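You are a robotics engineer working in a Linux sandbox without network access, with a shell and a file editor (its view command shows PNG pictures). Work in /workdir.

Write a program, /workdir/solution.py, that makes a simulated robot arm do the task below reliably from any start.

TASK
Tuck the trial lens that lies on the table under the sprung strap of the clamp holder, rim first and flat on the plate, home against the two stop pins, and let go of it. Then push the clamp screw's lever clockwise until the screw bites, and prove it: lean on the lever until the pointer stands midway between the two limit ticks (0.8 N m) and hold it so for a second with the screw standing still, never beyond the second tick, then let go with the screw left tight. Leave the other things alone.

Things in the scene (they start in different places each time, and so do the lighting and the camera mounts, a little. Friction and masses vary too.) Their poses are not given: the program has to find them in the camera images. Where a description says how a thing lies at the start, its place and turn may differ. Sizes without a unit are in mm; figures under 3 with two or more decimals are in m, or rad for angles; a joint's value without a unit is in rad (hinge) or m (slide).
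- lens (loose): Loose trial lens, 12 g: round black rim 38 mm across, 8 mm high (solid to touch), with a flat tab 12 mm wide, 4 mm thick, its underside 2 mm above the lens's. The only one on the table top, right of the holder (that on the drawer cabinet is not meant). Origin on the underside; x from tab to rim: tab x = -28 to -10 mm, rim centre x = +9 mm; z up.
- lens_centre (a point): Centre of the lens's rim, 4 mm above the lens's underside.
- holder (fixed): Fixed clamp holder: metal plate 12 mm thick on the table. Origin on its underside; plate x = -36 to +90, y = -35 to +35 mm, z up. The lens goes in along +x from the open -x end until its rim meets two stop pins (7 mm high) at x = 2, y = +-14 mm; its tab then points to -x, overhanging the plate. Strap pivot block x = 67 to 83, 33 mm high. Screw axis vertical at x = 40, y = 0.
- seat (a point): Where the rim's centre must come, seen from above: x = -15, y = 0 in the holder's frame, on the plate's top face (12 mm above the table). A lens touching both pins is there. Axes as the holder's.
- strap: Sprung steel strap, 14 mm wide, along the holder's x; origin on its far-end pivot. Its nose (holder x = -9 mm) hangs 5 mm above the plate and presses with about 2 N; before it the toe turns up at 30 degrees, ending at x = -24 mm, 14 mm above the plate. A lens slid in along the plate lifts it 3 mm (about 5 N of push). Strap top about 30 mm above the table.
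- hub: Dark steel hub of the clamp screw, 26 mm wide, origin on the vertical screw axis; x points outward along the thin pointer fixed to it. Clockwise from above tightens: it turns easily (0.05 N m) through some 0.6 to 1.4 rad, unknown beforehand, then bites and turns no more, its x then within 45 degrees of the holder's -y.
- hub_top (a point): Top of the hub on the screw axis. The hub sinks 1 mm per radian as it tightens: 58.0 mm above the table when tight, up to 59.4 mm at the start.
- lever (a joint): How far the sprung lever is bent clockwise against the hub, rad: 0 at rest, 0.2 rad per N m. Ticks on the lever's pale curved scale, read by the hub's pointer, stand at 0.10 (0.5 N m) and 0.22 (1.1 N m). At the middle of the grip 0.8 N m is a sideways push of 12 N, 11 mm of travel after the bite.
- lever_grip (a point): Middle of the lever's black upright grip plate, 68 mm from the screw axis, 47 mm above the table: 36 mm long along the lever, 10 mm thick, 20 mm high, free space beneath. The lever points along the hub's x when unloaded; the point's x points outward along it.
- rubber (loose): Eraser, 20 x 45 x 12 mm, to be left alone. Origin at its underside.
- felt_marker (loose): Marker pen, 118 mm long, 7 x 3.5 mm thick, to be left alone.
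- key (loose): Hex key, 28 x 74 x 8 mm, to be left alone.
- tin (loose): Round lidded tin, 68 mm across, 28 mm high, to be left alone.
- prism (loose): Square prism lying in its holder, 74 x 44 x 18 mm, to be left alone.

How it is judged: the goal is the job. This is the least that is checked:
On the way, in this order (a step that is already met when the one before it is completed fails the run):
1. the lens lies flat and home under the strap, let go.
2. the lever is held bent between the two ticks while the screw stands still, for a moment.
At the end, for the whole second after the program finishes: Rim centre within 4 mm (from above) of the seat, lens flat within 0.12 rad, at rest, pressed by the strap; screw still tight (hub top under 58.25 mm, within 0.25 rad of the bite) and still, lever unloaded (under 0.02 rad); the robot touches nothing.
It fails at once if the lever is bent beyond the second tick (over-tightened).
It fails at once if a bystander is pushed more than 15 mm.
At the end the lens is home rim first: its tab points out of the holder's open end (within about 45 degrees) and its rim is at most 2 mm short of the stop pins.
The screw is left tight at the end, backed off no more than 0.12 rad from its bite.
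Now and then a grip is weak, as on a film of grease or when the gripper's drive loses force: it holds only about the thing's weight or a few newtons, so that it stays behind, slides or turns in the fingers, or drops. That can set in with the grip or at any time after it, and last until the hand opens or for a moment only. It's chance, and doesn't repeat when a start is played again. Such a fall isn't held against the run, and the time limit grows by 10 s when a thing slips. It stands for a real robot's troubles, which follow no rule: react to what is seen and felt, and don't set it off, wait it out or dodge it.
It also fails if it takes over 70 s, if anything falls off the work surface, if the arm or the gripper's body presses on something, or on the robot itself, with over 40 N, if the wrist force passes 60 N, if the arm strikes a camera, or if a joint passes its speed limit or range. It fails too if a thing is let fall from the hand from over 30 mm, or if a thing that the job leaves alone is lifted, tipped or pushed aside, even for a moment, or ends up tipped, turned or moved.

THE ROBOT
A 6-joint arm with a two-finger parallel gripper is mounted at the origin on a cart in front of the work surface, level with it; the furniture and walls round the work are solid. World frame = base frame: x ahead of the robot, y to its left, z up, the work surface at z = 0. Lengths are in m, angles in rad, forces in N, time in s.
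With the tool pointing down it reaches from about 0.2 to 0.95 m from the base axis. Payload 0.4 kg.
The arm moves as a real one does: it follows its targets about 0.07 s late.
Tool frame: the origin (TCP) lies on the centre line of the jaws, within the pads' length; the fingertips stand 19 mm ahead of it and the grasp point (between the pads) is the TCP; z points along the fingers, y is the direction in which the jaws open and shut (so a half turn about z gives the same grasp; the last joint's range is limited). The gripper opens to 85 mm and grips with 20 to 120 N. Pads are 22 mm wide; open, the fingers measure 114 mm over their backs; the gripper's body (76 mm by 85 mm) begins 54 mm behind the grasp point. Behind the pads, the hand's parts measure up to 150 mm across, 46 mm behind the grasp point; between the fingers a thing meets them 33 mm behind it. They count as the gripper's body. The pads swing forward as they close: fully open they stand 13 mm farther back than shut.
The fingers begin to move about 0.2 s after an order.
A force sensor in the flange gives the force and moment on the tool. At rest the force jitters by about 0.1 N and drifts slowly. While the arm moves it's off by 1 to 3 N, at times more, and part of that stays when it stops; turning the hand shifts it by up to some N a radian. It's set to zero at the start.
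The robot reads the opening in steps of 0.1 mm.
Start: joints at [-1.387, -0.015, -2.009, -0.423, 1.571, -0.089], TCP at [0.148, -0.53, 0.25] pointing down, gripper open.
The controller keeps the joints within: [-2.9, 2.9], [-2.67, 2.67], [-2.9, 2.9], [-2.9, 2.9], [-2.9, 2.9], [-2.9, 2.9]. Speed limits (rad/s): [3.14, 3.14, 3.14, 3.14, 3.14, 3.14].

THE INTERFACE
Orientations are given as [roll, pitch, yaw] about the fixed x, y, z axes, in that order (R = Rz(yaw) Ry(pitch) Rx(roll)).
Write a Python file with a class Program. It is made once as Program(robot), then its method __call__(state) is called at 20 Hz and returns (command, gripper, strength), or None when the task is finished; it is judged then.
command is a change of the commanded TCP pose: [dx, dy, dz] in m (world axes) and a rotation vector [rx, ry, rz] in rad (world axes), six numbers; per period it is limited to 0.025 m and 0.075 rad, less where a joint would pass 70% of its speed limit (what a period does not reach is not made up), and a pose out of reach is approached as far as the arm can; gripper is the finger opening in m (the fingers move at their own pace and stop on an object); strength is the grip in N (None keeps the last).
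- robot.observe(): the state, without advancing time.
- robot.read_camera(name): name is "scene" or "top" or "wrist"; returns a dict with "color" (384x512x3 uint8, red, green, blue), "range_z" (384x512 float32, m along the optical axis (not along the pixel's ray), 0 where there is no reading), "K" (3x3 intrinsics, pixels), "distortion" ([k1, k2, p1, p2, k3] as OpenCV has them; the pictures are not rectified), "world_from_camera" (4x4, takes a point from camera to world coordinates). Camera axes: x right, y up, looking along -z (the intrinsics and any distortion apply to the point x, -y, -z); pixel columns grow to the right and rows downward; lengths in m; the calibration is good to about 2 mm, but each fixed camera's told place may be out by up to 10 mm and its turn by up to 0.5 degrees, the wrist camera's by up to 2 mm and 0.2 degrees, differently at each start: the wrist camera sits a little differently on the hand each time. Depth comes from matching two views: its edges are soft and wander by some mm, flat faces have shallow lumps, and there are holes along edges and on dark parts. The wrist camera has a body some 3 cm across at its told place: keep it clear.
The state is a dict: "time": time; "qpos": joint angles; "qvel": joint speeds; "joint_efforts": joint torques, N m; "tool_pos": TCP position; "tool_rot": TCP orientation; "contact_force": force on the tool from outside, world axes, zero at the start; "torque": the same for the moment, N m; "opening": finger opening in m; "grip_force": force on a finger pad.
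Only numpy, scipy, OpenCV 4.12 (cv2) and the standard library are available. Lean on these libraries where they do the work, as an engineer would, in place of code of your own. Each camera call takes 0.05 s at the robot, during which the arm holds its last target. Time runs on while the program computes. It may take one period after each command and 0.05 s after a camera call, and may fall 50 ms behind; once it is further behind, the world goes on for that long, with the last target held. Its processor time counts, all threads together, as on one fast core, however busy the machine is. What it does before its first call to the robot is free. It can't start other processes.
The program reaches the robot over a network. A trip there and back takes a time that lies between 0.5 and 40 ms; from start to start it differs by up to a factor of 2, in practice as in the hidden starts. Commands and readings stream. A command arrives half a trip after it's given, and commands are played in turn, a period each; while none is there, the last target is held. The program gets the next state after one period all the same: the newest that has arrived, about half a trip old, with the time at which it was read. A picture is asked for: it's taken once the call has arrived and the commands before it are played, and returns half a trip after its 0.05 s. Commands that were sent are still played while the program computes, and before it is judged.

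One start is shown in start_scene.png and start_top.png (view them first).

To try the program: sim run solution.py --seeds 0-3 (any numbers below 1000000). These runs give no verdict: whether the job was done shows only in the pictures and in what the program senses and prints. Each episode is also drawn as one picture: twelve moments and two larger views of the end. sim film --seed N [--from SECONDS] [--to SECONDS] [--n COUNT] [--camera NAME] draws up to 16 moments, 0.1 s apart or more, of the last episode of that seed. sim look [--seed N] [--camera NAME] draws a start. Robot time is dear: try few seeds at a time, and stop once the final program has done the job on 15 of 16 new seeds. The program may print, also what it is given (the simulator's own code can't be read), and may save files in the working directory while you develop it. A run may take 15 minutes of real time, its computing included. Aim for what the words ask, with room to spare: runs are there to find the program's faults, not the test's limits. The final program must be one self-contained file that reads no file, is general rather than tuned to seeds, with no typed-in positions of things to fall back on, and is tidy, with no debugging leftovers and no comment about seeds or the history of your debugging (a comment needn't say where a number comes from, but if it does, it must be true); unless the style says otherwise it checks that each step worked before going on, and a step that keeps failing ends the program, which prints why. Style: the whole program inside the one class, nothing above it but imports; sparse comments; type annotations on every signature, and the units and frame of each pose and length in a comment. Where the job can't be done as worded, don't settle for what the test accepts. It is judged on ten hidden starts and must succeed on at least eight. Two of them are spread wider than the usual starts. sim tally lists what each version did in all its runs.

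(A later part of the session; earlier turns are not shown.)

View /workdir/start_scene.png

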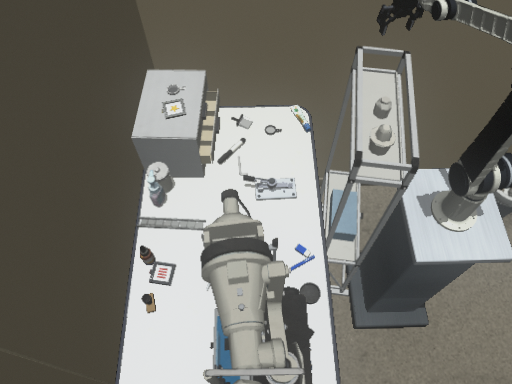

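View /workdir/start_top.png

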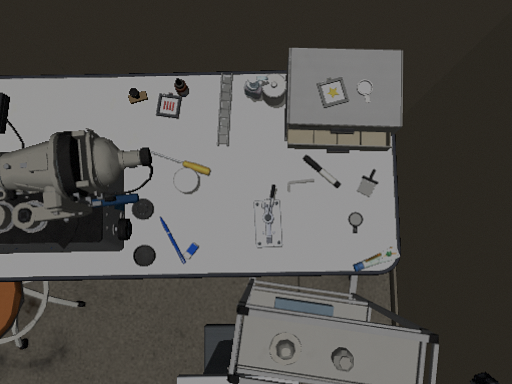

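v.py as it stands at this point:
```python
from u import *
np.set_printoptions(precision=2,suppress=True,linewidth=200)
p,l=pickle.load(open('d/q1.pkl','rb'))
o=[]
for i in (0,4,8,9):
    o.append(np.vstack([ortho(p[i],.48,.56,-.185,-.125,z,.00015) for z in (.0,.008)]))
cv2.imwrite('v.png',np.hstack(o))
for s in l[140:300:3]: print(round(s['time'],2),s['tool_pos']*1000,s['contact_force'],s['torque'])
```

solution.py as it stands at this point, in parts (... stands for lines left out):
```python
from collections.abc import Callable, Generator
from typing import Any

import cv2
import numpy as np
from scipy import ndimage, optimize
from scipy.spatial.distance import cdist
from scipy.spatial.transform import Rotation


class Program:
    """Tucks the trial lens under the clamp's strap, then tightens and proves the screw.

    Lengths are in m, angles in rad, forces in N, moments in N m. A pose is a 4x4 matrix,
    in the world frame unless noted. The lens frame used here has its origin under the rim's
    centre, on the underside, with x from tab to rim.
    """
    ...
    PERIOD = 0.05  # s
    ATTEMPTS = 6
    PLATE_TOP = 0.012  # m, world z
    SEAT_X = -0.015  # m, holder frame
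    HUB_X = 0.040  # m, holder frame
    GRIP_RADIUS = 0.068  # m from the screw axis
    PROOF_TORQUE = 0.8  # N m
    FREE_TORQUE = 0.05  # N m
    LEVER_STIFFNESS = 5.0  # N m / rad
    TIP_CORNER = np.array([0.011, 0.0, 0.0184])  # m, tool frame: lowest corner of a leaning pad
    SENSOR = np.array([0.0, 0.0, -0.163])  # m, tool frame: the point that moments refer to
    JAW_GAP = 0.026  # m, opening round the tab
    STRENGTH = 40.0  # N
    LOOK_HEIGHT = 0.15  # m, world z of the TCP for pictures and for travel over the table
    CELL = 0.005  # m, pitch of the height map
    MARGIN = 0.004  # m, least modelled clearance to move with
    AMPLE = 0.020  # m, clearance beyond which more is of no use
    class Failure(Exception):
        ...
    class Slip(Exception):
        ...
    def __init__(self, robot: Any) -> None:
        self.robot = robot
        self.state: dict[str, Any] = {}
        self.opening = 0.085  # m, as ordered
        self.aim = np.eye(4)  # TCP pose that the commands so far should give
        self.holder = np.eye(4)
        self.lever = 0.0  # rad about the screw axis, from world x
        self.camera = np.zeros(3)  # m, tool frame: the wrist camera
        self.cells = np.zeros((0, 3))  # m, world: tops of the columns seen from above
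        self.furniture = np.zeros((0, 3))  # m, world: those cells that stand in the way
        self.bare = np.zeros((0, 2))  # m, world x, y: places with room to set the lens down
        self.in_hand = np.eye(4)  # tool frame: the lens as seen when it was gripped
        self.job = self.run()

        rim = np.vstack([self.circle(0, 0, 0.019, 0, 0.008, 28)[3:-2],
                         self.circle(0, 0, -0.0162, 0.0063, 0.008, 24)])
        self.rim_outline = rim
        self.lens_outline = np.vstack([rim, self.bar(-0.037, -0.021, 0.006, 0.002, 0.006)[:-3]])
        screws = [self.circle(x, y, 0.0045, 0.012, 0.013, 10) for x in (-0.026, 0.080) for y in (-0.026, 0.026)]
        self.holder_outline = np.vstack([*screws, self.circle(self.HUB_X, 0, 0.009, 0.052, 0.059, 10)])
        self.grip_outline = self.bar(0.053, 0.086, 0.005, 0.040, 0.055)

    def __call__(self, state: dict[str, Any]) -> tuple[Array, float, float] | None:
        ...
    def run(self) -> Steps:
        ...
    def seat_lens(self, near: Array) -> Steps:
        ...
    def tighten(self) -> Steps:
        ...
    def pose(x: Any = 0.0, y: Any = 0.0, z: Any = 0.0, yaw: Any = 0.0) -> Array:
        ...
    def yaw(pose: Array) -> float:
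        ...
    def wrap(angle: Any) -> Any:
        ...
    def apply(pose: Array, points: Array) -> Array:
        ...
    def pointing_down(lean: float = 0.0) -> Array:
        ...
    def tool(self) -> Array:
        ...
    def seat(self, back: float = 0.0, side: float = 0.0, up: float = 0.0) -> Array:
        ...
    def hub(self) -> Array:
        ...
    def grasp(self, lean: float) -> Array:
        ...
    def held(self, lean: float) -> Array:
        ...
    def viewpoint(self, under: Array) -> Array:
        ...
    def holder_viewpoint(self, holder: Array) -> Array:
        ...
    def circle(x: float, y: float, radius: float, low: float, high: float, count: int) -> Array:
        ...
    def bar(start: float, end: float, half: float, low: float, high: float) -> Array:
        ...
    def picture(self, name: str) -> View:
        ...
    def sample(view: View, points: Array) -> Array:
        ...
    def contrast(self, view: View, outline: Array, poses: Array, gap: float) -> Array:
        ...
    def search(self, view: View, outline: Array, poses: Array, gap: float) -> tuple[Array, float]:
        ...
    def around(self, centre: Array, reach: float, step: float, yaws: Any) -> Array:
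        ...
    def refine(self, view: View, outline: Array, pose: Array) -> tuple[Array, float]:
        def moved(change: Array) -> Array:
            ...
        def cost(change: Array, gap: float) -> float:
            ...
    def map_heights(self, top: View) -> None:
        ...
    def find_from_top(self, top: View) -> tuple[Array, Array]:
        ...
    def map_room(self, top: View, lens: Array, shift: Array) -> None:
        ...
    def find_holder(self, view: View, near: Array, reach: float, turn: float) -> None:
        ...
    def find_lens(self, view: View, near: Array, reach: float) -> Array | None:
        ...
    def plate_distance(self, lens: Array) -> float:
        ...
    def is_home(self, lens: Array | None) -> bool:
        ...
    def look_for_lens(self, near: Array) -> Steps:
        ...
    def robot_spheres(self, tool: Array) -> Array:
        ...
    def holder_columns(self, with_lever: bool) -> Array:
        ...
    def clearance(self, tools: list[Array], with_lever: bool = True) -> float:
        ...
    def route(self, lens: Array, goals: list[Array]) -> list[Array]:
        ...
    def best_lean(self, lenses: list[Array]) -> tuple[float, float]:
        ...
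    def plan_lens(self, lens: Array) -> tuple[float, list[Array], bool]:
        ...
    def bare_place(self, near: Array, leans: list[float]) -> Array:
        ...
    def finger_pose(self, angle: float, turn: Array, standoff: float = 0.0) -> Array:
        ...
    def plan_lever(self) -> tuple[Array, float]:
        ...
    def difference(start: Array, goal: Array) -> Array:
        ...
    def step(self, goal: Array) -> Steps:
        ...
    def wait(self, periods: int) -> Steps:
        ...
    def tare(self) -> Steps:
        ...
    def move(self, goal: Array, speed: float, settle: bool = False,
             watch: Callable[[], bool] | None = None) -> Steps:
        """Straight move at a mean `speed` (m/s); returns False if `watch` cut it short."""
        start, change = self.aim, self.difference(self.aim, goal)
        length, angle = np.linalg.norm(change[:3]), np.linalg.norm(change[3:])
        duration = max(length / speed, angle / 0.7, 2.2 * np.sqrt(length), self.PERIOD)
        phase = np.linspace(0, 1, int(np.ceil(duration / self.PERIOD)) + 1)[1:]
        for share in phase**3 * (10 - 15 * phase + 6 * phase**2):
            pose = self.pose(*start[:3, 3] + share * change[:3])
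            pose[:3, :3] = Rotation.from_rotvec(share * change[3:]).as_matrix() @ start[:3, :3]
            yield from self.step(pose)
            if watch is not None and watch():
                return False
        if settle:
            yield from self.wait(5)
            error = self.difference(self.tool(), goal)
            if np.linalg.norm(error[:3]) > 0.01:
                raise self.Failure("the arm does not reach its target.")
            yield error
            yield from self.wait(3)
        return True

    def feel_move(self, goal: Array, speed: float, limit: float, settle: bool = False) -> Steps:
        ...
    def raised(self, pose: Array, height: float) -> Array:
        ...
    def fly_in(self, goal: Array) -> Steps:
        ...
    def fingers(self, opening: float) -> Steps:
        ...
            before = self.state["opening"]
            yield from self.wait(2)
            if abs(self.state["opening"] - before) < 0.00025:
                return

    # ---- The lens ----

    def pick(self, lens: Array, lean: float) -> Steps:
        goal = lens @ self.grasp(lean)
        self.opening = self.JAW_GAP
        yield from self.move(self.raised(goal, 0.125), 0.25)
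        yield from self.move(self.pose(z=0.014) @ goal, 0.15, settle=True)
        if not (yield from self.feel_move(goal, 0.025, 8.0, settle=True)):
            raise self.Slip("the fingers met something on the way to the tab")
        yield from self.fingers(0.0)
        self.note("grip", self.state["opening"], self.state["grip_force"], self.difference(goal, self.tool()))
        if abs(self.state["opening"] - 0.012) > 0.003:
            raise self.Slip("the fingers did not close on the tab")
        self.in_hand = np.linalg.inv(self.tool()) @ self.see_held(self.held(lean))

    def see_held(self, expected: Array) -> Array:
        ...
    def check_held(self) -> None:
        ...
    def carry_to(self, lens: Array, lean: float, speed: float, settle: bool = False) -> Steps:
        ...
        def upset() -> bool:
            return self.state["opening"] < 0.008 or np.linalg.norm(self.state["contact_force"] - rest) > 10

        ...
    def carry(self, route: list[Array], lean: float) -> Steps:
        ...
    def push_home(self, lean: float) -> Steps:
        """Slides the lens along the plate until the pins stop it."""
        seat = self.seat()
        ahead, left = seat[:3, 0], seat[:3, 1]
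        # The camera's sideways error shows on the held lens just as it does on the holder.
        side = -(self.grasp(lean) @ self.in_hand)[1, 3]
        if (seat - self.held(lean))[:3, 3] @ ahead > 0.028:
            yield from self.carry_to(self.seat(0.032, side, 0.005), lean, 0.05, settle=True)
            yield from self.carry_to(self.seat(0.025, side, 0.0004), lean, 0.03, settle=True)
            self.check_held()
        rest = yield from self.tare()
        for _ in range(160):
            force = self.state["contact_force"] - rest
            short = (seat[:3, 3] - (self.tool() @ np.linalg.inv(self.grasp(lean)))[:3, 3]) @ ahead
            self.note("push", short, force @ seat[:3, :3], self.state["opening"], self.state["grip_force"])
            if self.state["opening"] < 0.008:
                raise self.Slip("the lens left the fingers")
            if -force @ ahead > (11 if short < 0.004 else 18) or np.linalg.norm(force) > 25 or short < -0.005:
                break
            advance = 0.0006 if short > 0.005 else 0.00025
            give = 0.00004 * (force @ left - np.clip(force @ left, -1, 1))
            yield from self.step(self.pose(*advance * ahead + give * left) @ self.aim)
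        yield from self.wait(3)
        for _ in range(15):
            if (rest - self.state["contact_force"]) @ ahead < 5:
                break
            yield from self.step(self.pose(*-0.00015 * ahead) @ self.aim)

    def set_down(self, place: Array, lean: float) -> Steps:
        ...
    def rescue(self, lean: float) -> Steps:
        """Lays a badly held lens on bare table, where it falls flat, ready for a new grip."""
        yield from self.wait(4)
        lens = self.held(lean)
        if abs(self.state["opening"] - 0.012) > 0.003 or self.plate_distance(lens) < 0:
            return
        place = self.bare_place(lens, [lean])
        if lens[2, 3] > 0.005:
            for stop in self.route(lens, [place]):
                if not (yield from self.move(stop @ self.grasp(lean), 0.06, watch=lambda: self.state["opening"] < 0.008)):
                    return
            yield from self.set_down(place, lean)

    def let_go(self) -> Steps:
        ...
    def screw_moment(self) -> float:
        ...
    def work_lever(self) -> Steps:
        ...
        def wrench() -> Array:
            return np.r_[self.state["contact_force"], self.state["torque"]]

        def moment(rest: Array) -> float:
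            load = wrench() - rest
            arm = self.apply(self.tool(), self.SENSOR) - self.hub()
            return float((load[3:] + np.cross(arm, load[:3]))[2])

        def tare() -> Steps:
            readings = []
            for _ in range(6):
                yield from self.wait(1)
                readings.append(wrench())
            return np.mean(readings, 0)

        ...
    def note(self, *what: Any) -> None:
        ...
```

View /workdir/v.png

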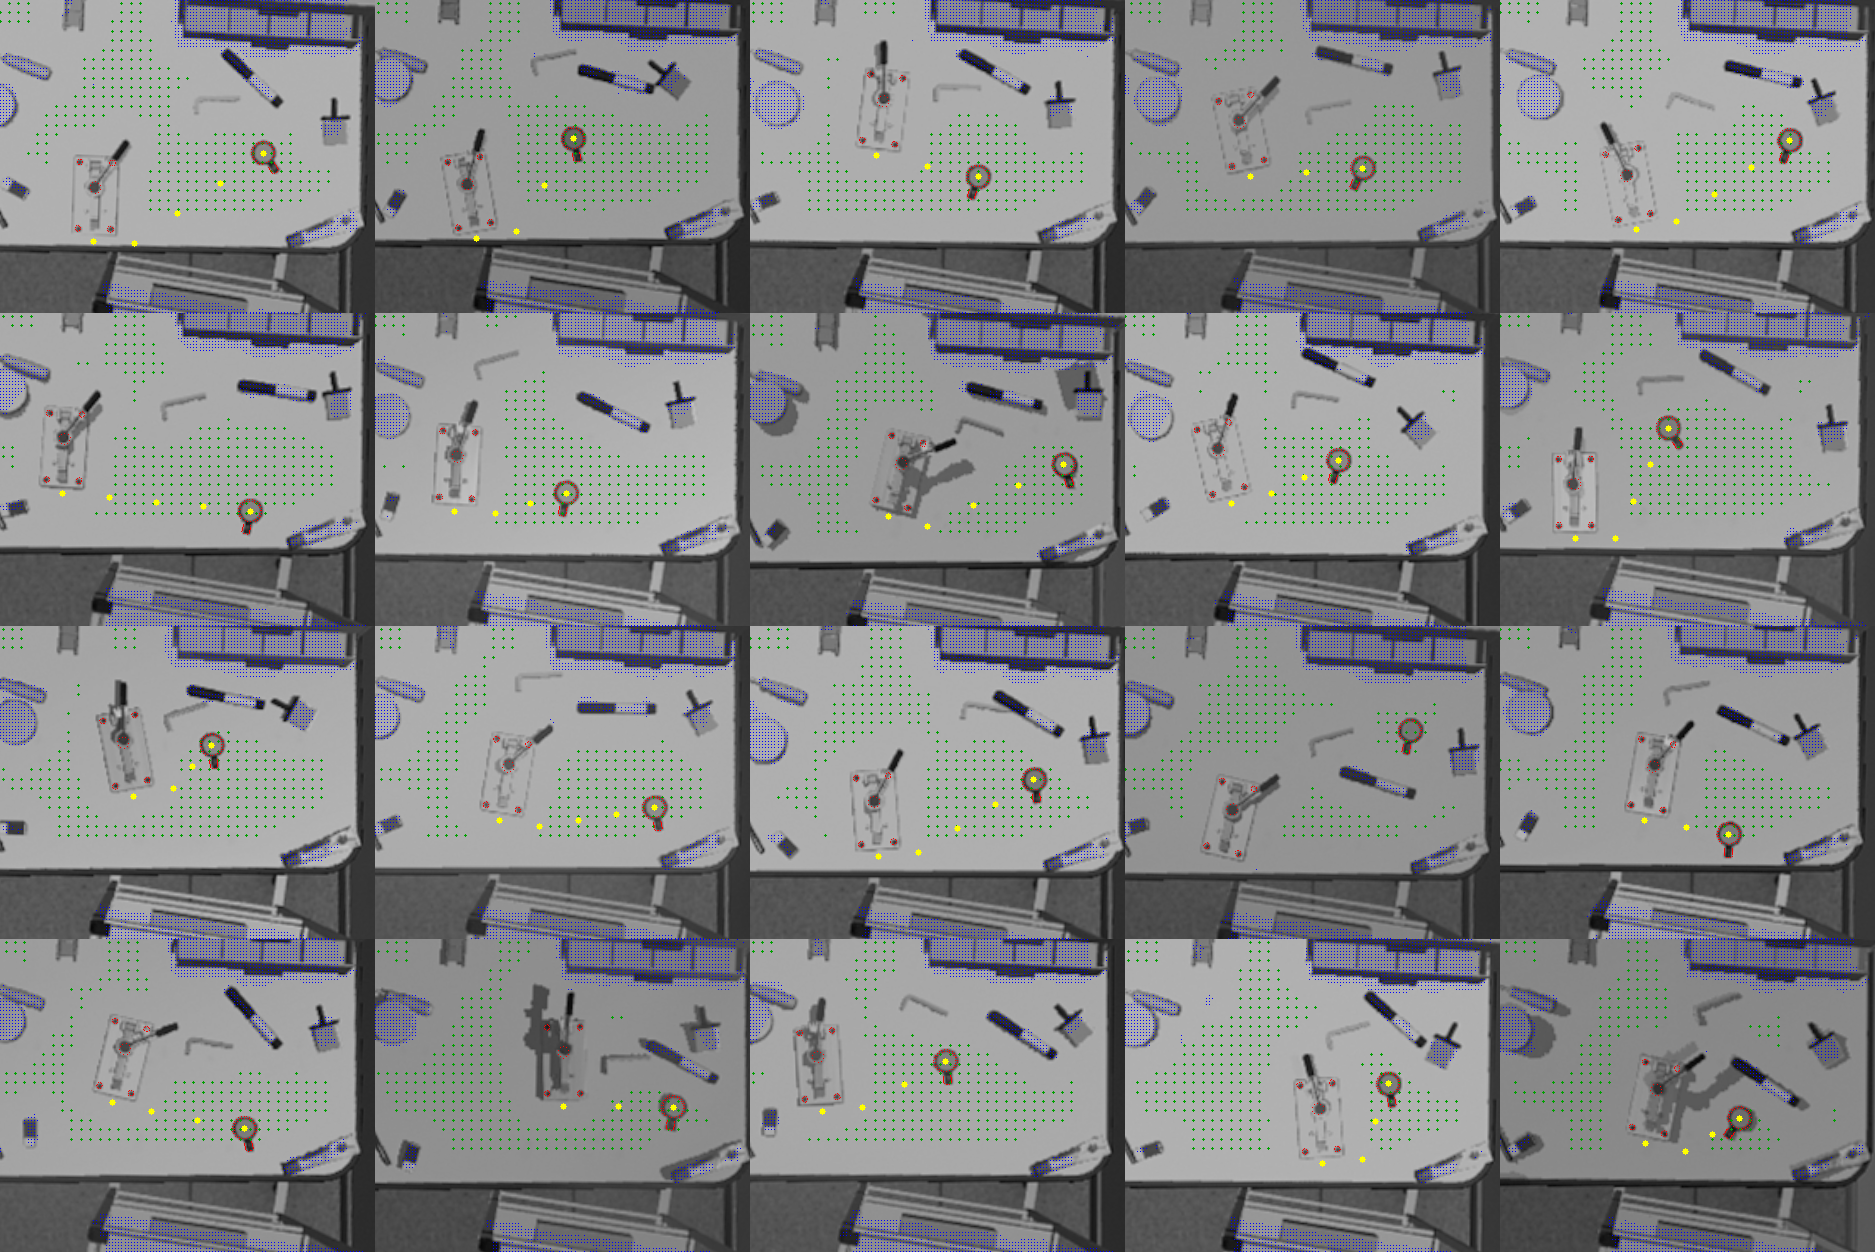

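```bash
cd /workdir; mkdir -p r; cat > mk.py <<'E'
import sys
s=open('solution.py').read().replace('class Program:','class Base:')
s+='''

import pickle, os, time
class Program(Base):
    def __init__(self, robot):
        super().__init__(robot); self.pics=[]; self.notes=[]; self.log=[]; self.id=str(time.time_ns())[-9:-3]; print('ID',self.id)
    def picture(self, name):
        v=super().picture(name); self.pics.append((self.state['time'],name,{k:(x.clip(0,255).astype(np.uint8) if k=='grey' else x.copy()) for k,x in v.items() if k!='depth' or name=='top'},self.tool(),self.holder.copy(),self.lever)); return v
    def note(self,*w):
        self.notes.append((self.state['time'],*w))
        if w[0] not in QUIET: print(round(self.state['time'],1),w[0],*[np.round(x,4) for x in w[1:]])
    def __call__(self, st):
        np.set_printoptions(suppress=True,linewidth=200)
        self.log.append(st); r=super().__call__(st)
        if r is None: pickle.dump((self.pics,self.notes,self.log),open(f'r/{self.id}.pkl','wb'))
        return r
QUIET={'push','turn','back','lean','hold','free'}
'''
if len(sys.argv)>1: s+=open(sys.argv[1]).read()
open('dev.py','w').write(s)
E
python3 mk.py; sim run dev.py --seeds 0
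```

```text
seed 0: stopped at 4.98 s: the program stopped with an error, or used up its computing time (4.98 s, 0.17 s of it while the program computed)
  peaks (forces smoothed over 0.04 s; joint_speed as a share of its limit): {'wrist_N': 1.66, 'joint_speed': 0.35}
  printed:
    Traceback (most recent call last):
      File "/workdir/dev.py", line 786, in __call__
        self.log.append(st); r=super().__call__(st)
                               ~~~~~~~~~~~~~~~~^^^^
      File "/workdir/dev.py", line 75, in __call__
        command = next(self.job, None)
      File "/workdir/dev.py", line 91, in run
        self.find_holder(self.picture("wrist"), rough_holder, 0.03, 0.25)
        ~~~~~~~~~~~~~~~~^^^^^^^^^^^^^^^^^^^^^^^^^^^^^^^^^^^^^^^^^^^^^^^^^
      File "/workdir/dev.py", line 333, in find_holder
        self.holder, score = self.refine(view, self.holder_outline, holder)
                             ~~~~~~~~~~~^^^^^^^^^^^^^^^^^^^^^^^^^^^^^^^^^^^
      File "/workdir/dev.py", line 256, in refine
        def moved(change: Array) -> Array:
                          ^^^^^
    NameError: name 'Array' is not defined. Did you mean: 'self.Array'?
    ID 949467
    0.0 top 0.2494 0.2914
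seed 0 drawn, picture: /workdir/pics/film_24_0.png
1 run
```

```bash
cd /workdir; sed -i '/^    Array = np.ndarray/d; s/\bArray\b/NDArray/g; s/np\.ndarray/NDArray/g; s/^from scipy import ndimage/from numpy.typing import NDArray\nfrom scipy import ndimage/; s/def tare() -> Steps/def tare() -> Generator/' solution.py; python3 mk.py; sim run dev.py --seeds 0
```

```text
seed 0: ran (50.52 s, 1.38 s of it while the program computed)
  peaks (forces smoothed over 0.04 s; joint_speed as a share of its limit): {'wrist_N': 1.85, 'joint_speed': 0.48}
  printed:
    ID 754978
    0.0 top 0.2494 0.2914
    4.9 holder [ 0.4793 -0.0319] -0.2236 0.2335 -0.1066 0.4951
    6.3 lens [ 0.5073 -0.156   0.    ] -0.4506 0.3447 [ 0.0699 -0.1148 -0.012 ]
    6.3 plan 36.0 0.0103 36.0 0.0103 0.018
    10.2 grip 0.0084 38.9637 [-0.0005 -0.     -0.0003  0.0006  0.0006 -0.0004]
    Trying again: the fingers did not close on the tab.
    13.5 lens [ 0.5085 -0.1561  0.    ] -0.4136 0.3519 [ 0.071  -0.1147 -0.012 ]
    13.5 plan 36.0 0.0103 36.0 0.0103 0.018
    17.4 grip 0.0084 38.9811 [-0.0006  0.0004 -0.0005  0.0006  0.0011  0.0002]
    Trying again: the fingers did not close on the tab.
    20.6 lens [ 0.5091 -0.1567  0.    ] -0.3835 0.3514 [ 0.0717 -0.1151 -0.012 ]
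    20.6 plan 36.0 0.0103 36.0 0.0103 0.018
    24.6 grip 0.0084 38.9692 [-0.0007 -0.0001 -0.0005  0.0004  0.0012 -0.0003]
    Trying again: the fingers did not close on the tab.
    27.8 lens [ 0.5102 -0.1567  0.    ] -0.337 0.3539 [ 0.0728 -0.1148 -0.012 ]
    27.8 plan 36.0 0.0103 36.0 0.0103 0.018
    31.7 grip 0.0084 38.9799 [-0.0007  0.0001 -0.0005  0.0005  0.0012 -0.0001]
    Trying again: the fingers did not close on the tab.
    34.9 lens [ 0.511  -0.1573  0.    ] -0.3096 0.354 [ 0.0738 -0.1152 -0.012 ]
    34.9 plan 36.0 0.0103 36.0 0.0103 0.018
    38.8 grip 0.0084 38.9778 [-0.0007  0.     -0.0005  0.0005  0.0012 -0.0002]
    Trying again: the fingers did not close on the tab.
    42.0 lens [ 0.5118 -0.1578  0.    ] -0.2862 0.3542 [ 0.0746 -0.1156 -0.012 ]
    42.0 plan 36.0 0.0103 36.0 0.0103 0.018
    45.9 grip 0.0084 38.9777 [-0.0007  0.     -0.0005  0.0005  0.0013 -0.0001]
    Trying again: the fingers did not close on the tab.
    49.1 lens [ 0.5127 -0.1582  0.    ] -0.2428 0.3582 [ 0.0756 -0.1158 -0.012 ]
    Stopped: the lens would not go home.
seed 0 drawn, picture: /workdir/pics/film_25_0.png
1 run
```

```bash
cd /workdir; sim film --seed 0 --from 8.5 --to 11.5 --n 12 --camera wrist; cat > show.py <<'E'
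import sys,pickle,cv2,numpy as np
from solution import Program
g=Program(None)
def load(i): return pickle.load(open(f'r/{i}.pkl','rb'))
def view(p):
    v=dict(p[2]);v['grey']=v['grey'].astype(np.float32);return v
def ortho(v,pose,half,res=.00015):
    a=np.arange(half,-half,-res);X,Y=np.meshgrid(a,a,indexing='ij')
    return cv2.cvtColor(np.nan_to_num(g.sample(v,g.apply(pose,np.dstack([X,Y,0*X])))).clip(0,255).astype(np.uint8),cv2.COLOR_GRAY2BGR)
E
cat > v.py <<'E'
from show import *
P,N,L=load('754978');o=[]
for n in [n for n in N if n[1]=='lens'][:3]:
    p=min(P,key=lambda p:abs(p[0]-n[0]));im=ortho(view(p),g.pose(*n[2][:2],.005,n[3]),.045)
    for q in g.lens_outline: cv2.circle(im,(int((.045-q[1])/.00015),int((.045-q[0])/.00015)),2,(0,0,255),-1)
    o.append(im)
cv2.imwrite('v.png',np.hstack(o))
for s in L:
    if 8.8<s['time']<10.6: print(round(s['time'],2),np.round(s['tool_pos']*1000,1),np.round(s['contact_force'],1),s['opening'],round(s['grip_force'],1))
E
python3 v.py
```

View /workdir/v.png

```text
picture: /workdir/pics/part_2_0.png
8.84 [ 484.8 -144.2   35.8] [-5.7 -1.7  4.4] 0.026000000000000002 0.0
8.89 [ 484.9 -144.5   35.4] [-5.7 -1.8  4.6] 0.026000000000000002 0.0
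8.94 [ 484.9 -144.8   34.4] [-6.  -2.1  4.5] 0.026000000000000002 0.0
8.99 [ 484.8 -144.9   32.8] [-5.8 -2.4  5.4] 0.026000000000000002 0.0
9.04 [ 484.7 -145.    30.8] [-6.  -2.2  4.8] 0.026000000000000002 0.0
9.09 [ 484.5 -145.1   28.6] [-6.3 -2.3  4.8] 0.026000000000000002 0.0
9.14 [ 484.4 -145.1   26.3] [-5.2 -1.6  4.8] 0.026000000000000002 0.0
9.19 [ 484.2 -145.1   24.4] [-5.4 -2.5  4.6] 0.026000000000000002 0.0
9.24 [ 484.1 -145.1   22.9] [-5.7 -1.6  4.3] 0.026000000000000002 0.0
9.29 [ 484.1 -145.2   22. ] [-5.2 -1.8  4.4] 0.026000000000000002 0.0
9.34 [ 484.2 -145.2   21.7] [-5.2 -1.5  4.7] 0.026000000000000002 0.0
9.39 [ 484.2 -145.2   21.6] [-5.5 -1.4  4.8] 0.026000000000000002 0.0
9.44 [ 484.3 -145.2   21.6] [-5.5 -1.6  5. ] 0.026000000000000002 0.0
9.49 [ 484.3 -145.2   21.6] [-5.5 -1.7  4.6] 0.026000000000000002 0.0
9.54 [ 484.3 -145.2   21.6] [-5.4 -1.6  4.5] 0.026000000000000002 0.0
9.59 [ 484.3 -145.2   21.6] [-5.3 -1.6  4.7] 0.026000000000000002 0.0
9.64 [ 484.3 -145.2   21.6] [-5.2 -1.7  4.6] 0.026000000000000002 0.0
9.69 [ 484.3 -145.2   21.6] [-5.3 -1.5  4.7] 0.026000000000000002 0.0
9.74 [ 484.3 -145.2   21.6] [-5.7 -1.6  4.7] 0.026000000000000002 0.0
9.79 [ 484.3 -145.2   21.6] [-5.5 -1.6  4.6] 0.026000000000000002 0.0
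9.84 [ 484.3 -145.2   21.6] [-5.4 -1.9  4.8] 0.026000000000000002 0.0
9.89 [ 484.3 -145.2   21.6] [-5.6 -1.9  4.7] 0.026000000000000002 0.0
9.94 [ 484.3 -145.2   21.6] [-5.3 -1.7  4.6] 0.026000000000000002 0.0
9.99 [ 484.3 -145.2   21.6] [-5.5 -1.7  4.7] 0.024625 0.0
10.04 [ 484.3 -145.2   21.6] [-5.6 -1.7  4.7] 0.017625000000000002 0.0
10.09 [ 484.3 -145.2   21.6] [-5.3 -1.5  5.1] 0.01025 9.6
10.14 [ 484.3 -145.3   21.7] [-5.6 -1.4  5.1] 0.008375 39.0
10.19 [ 484.5 -145.3   21.7] [-5.3 -1.4  5. ] 0.008375 39.0
10.24 [ 484.6 -145.3   21.8] [-5.5 -1.7  4.7] 0.008375 39.0
10.29 [ 484.7 -145.2   21.9] [-5.3 -2.1  4.5] 0.008375 39.0
10.34 [ 484.8 -145.2   21.9] [-5.4 -2.   4.3] 0.008375 39.0
10.39 [ 484.9 -145.2   22. ] [-5.4 -1.8  4.1] 0.008375 39.0
10.44 [ 485.  -145.2   22.1] [-5.5 -1.5  4.5] 0.008375 39.0
10.49 [ 485.1 -145.2   22.1] [-5.5 -1.9  4.2] 0.008375 39.0
10.54 [ 485.2 -145.2   22.1] [-5.3 -1.7  4.4] 0.008375 39.0
10.59 [ 485.2 -145.2   22.1] [-5.3 -1.6  4.4] 0.008375 39.0
```

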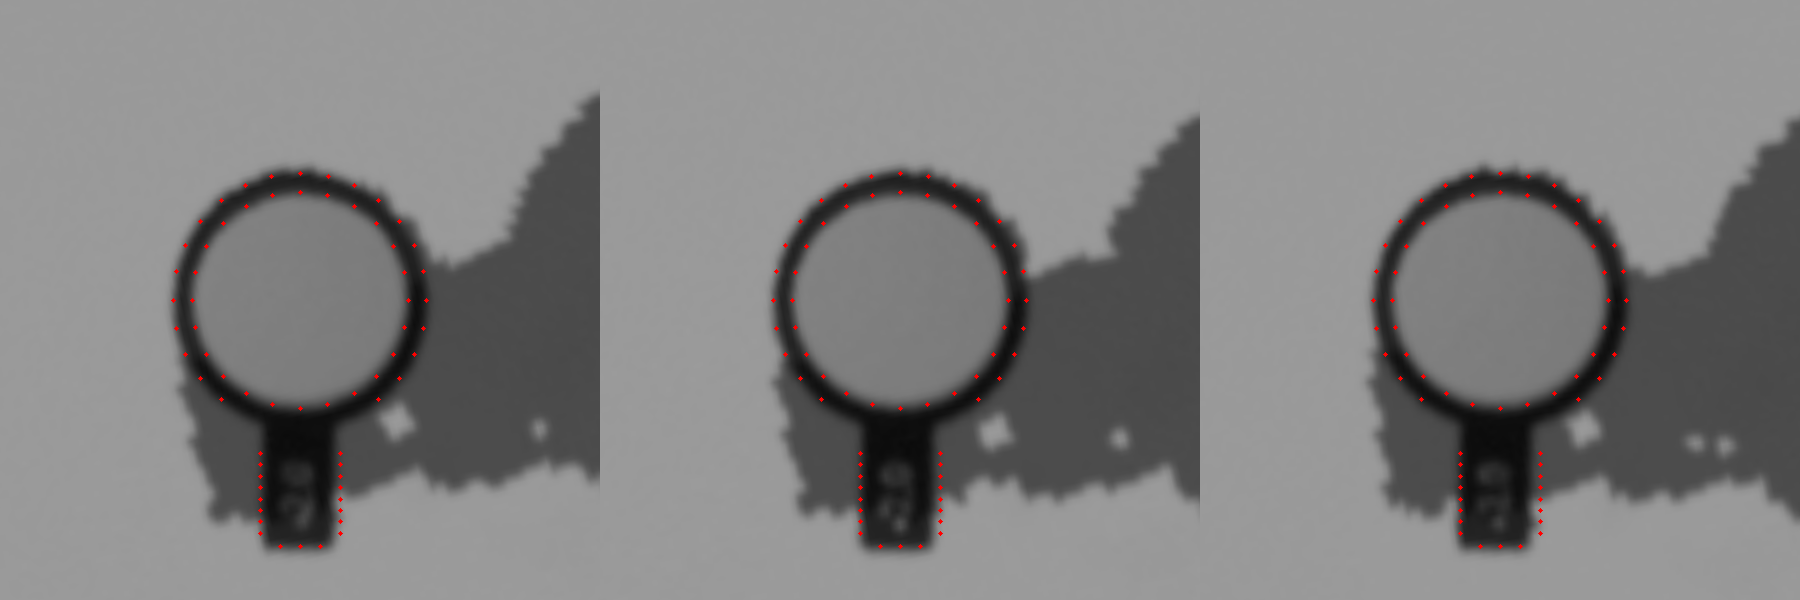

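View /workdir/pics/part_2_0.png

```bash
cd /workdir; python3 - <<'E'
s=open('solution.py').read()
s=s.replace('self.bar(-0.037, -0.021, 0.006,','self.bar(-0.037, -0.021, 0.0054,')
s=s.replace('abs(self.state["opening"] - 0.012) > 0.003','not self.on_tab()').replace('self.state["opening"] < 0.008','not self.on_tab()')
s=s.replace('''    def pick(self''','''    def on_tab(self) -> bool:
        """The fingertips flex under the grip, so the opening reads less than the tab's width."""
        return 0.005 < self.state["opening"] < 0.014

    def pick(self''')
s=s.replace("            yield error\n","            yield 0.6 * error\n")
open('solution.py','w').write(s)
E
python3 mk.py; sim run dev.py --seeds 0
```

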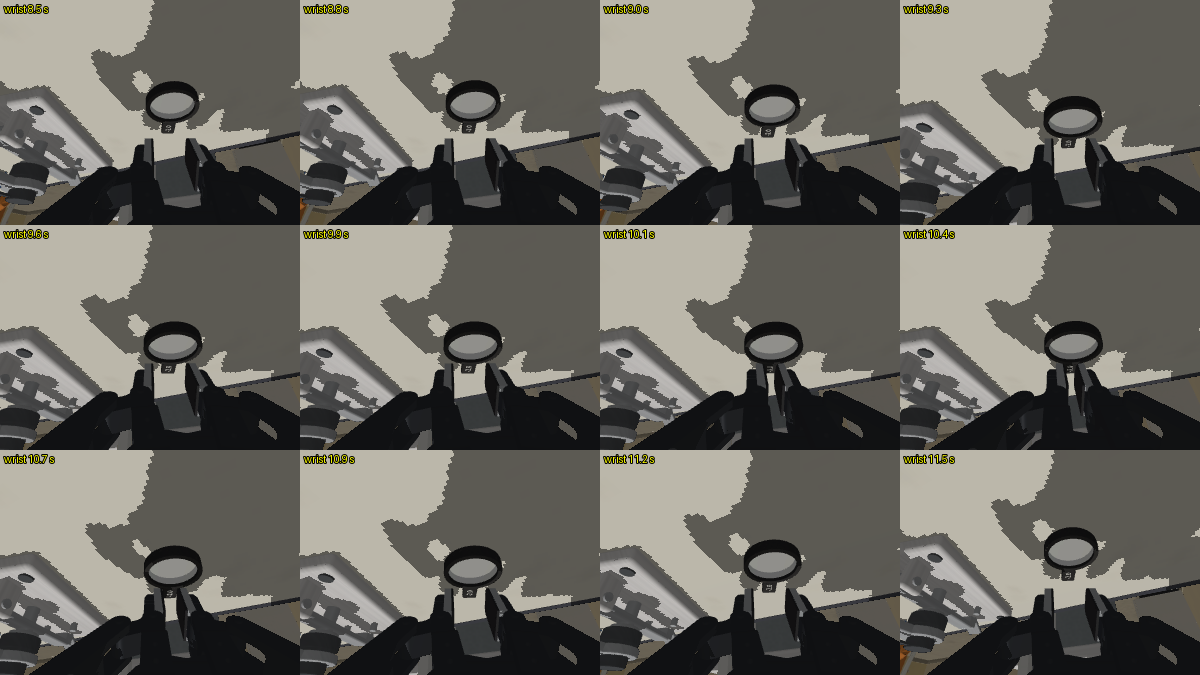

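```text
seed 0: ran (43.06 s, 0.71 s of it while the program computed)
  peaks (forces smoothed over 0.04 s; joint_speed as a share of its limit): {'wrist_N': 14.84, 'joint_speed': 0.49}
  printed:
    ID 348781
    0.0 top 0.2494 0.2914
    5.0 holder [ 0.4791 -0.0319] -0.2219 0.2325 -0.1066 0.4894
    6.4 lens [ 0.5074 -0.156   0.    ] -0.4535 0.3768 [ 0.0699 -0.1148 -0.012 ]
    6.4 plan 36.0 0.0104 36.0 0.0104 0.018
    10.5 grip 0.0082 38.9821 [-0.0004 -0.0001 -0.0002  0.0001  0.0003 -0.0002]
    10.5 held [-0.0006 -0.0012] 0.4855 0.0082 38.9821
    11.0 held [0.0005 0.0002] 0.5131 0.0082 39.003
    11.9 held [ 0.0006 -0.0001] 0.4851 0.0082 39.0149
    12.9 held [0.0006 0.0002] 0.442 0.0082 39.0236
    14.0 held [0.0006 0.0003] 0.416 0.0082 39.0376
    15.3 held [0.0005 0.0004] 0.384 0.0082 39.0378
    22.9 holder [ 0.4792 -0.0317] -0.2237 0.2389 -0.1066 0.4991
    22.9 lens [ 0.4652 -0.0285  0.012 ] -0.2171 0.297 [0.0007 0.     0.    ]
    22.9 lever plan 0.5 0.35 0.02
    41.7 holder [ 0.4793 -0.0317] -0.2204 0.2598 -1.3966 0.4253
    41.7 lens [ 0.4653 -0.0285  0.012 ] -0.2142 0.2927 [0.0006 0.0001 0.    ]
    Done: the lens is home, the screw is tight and proved.
seed 0 drawn, picture: /workdir/pics/film_26_0.png
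1 run
```

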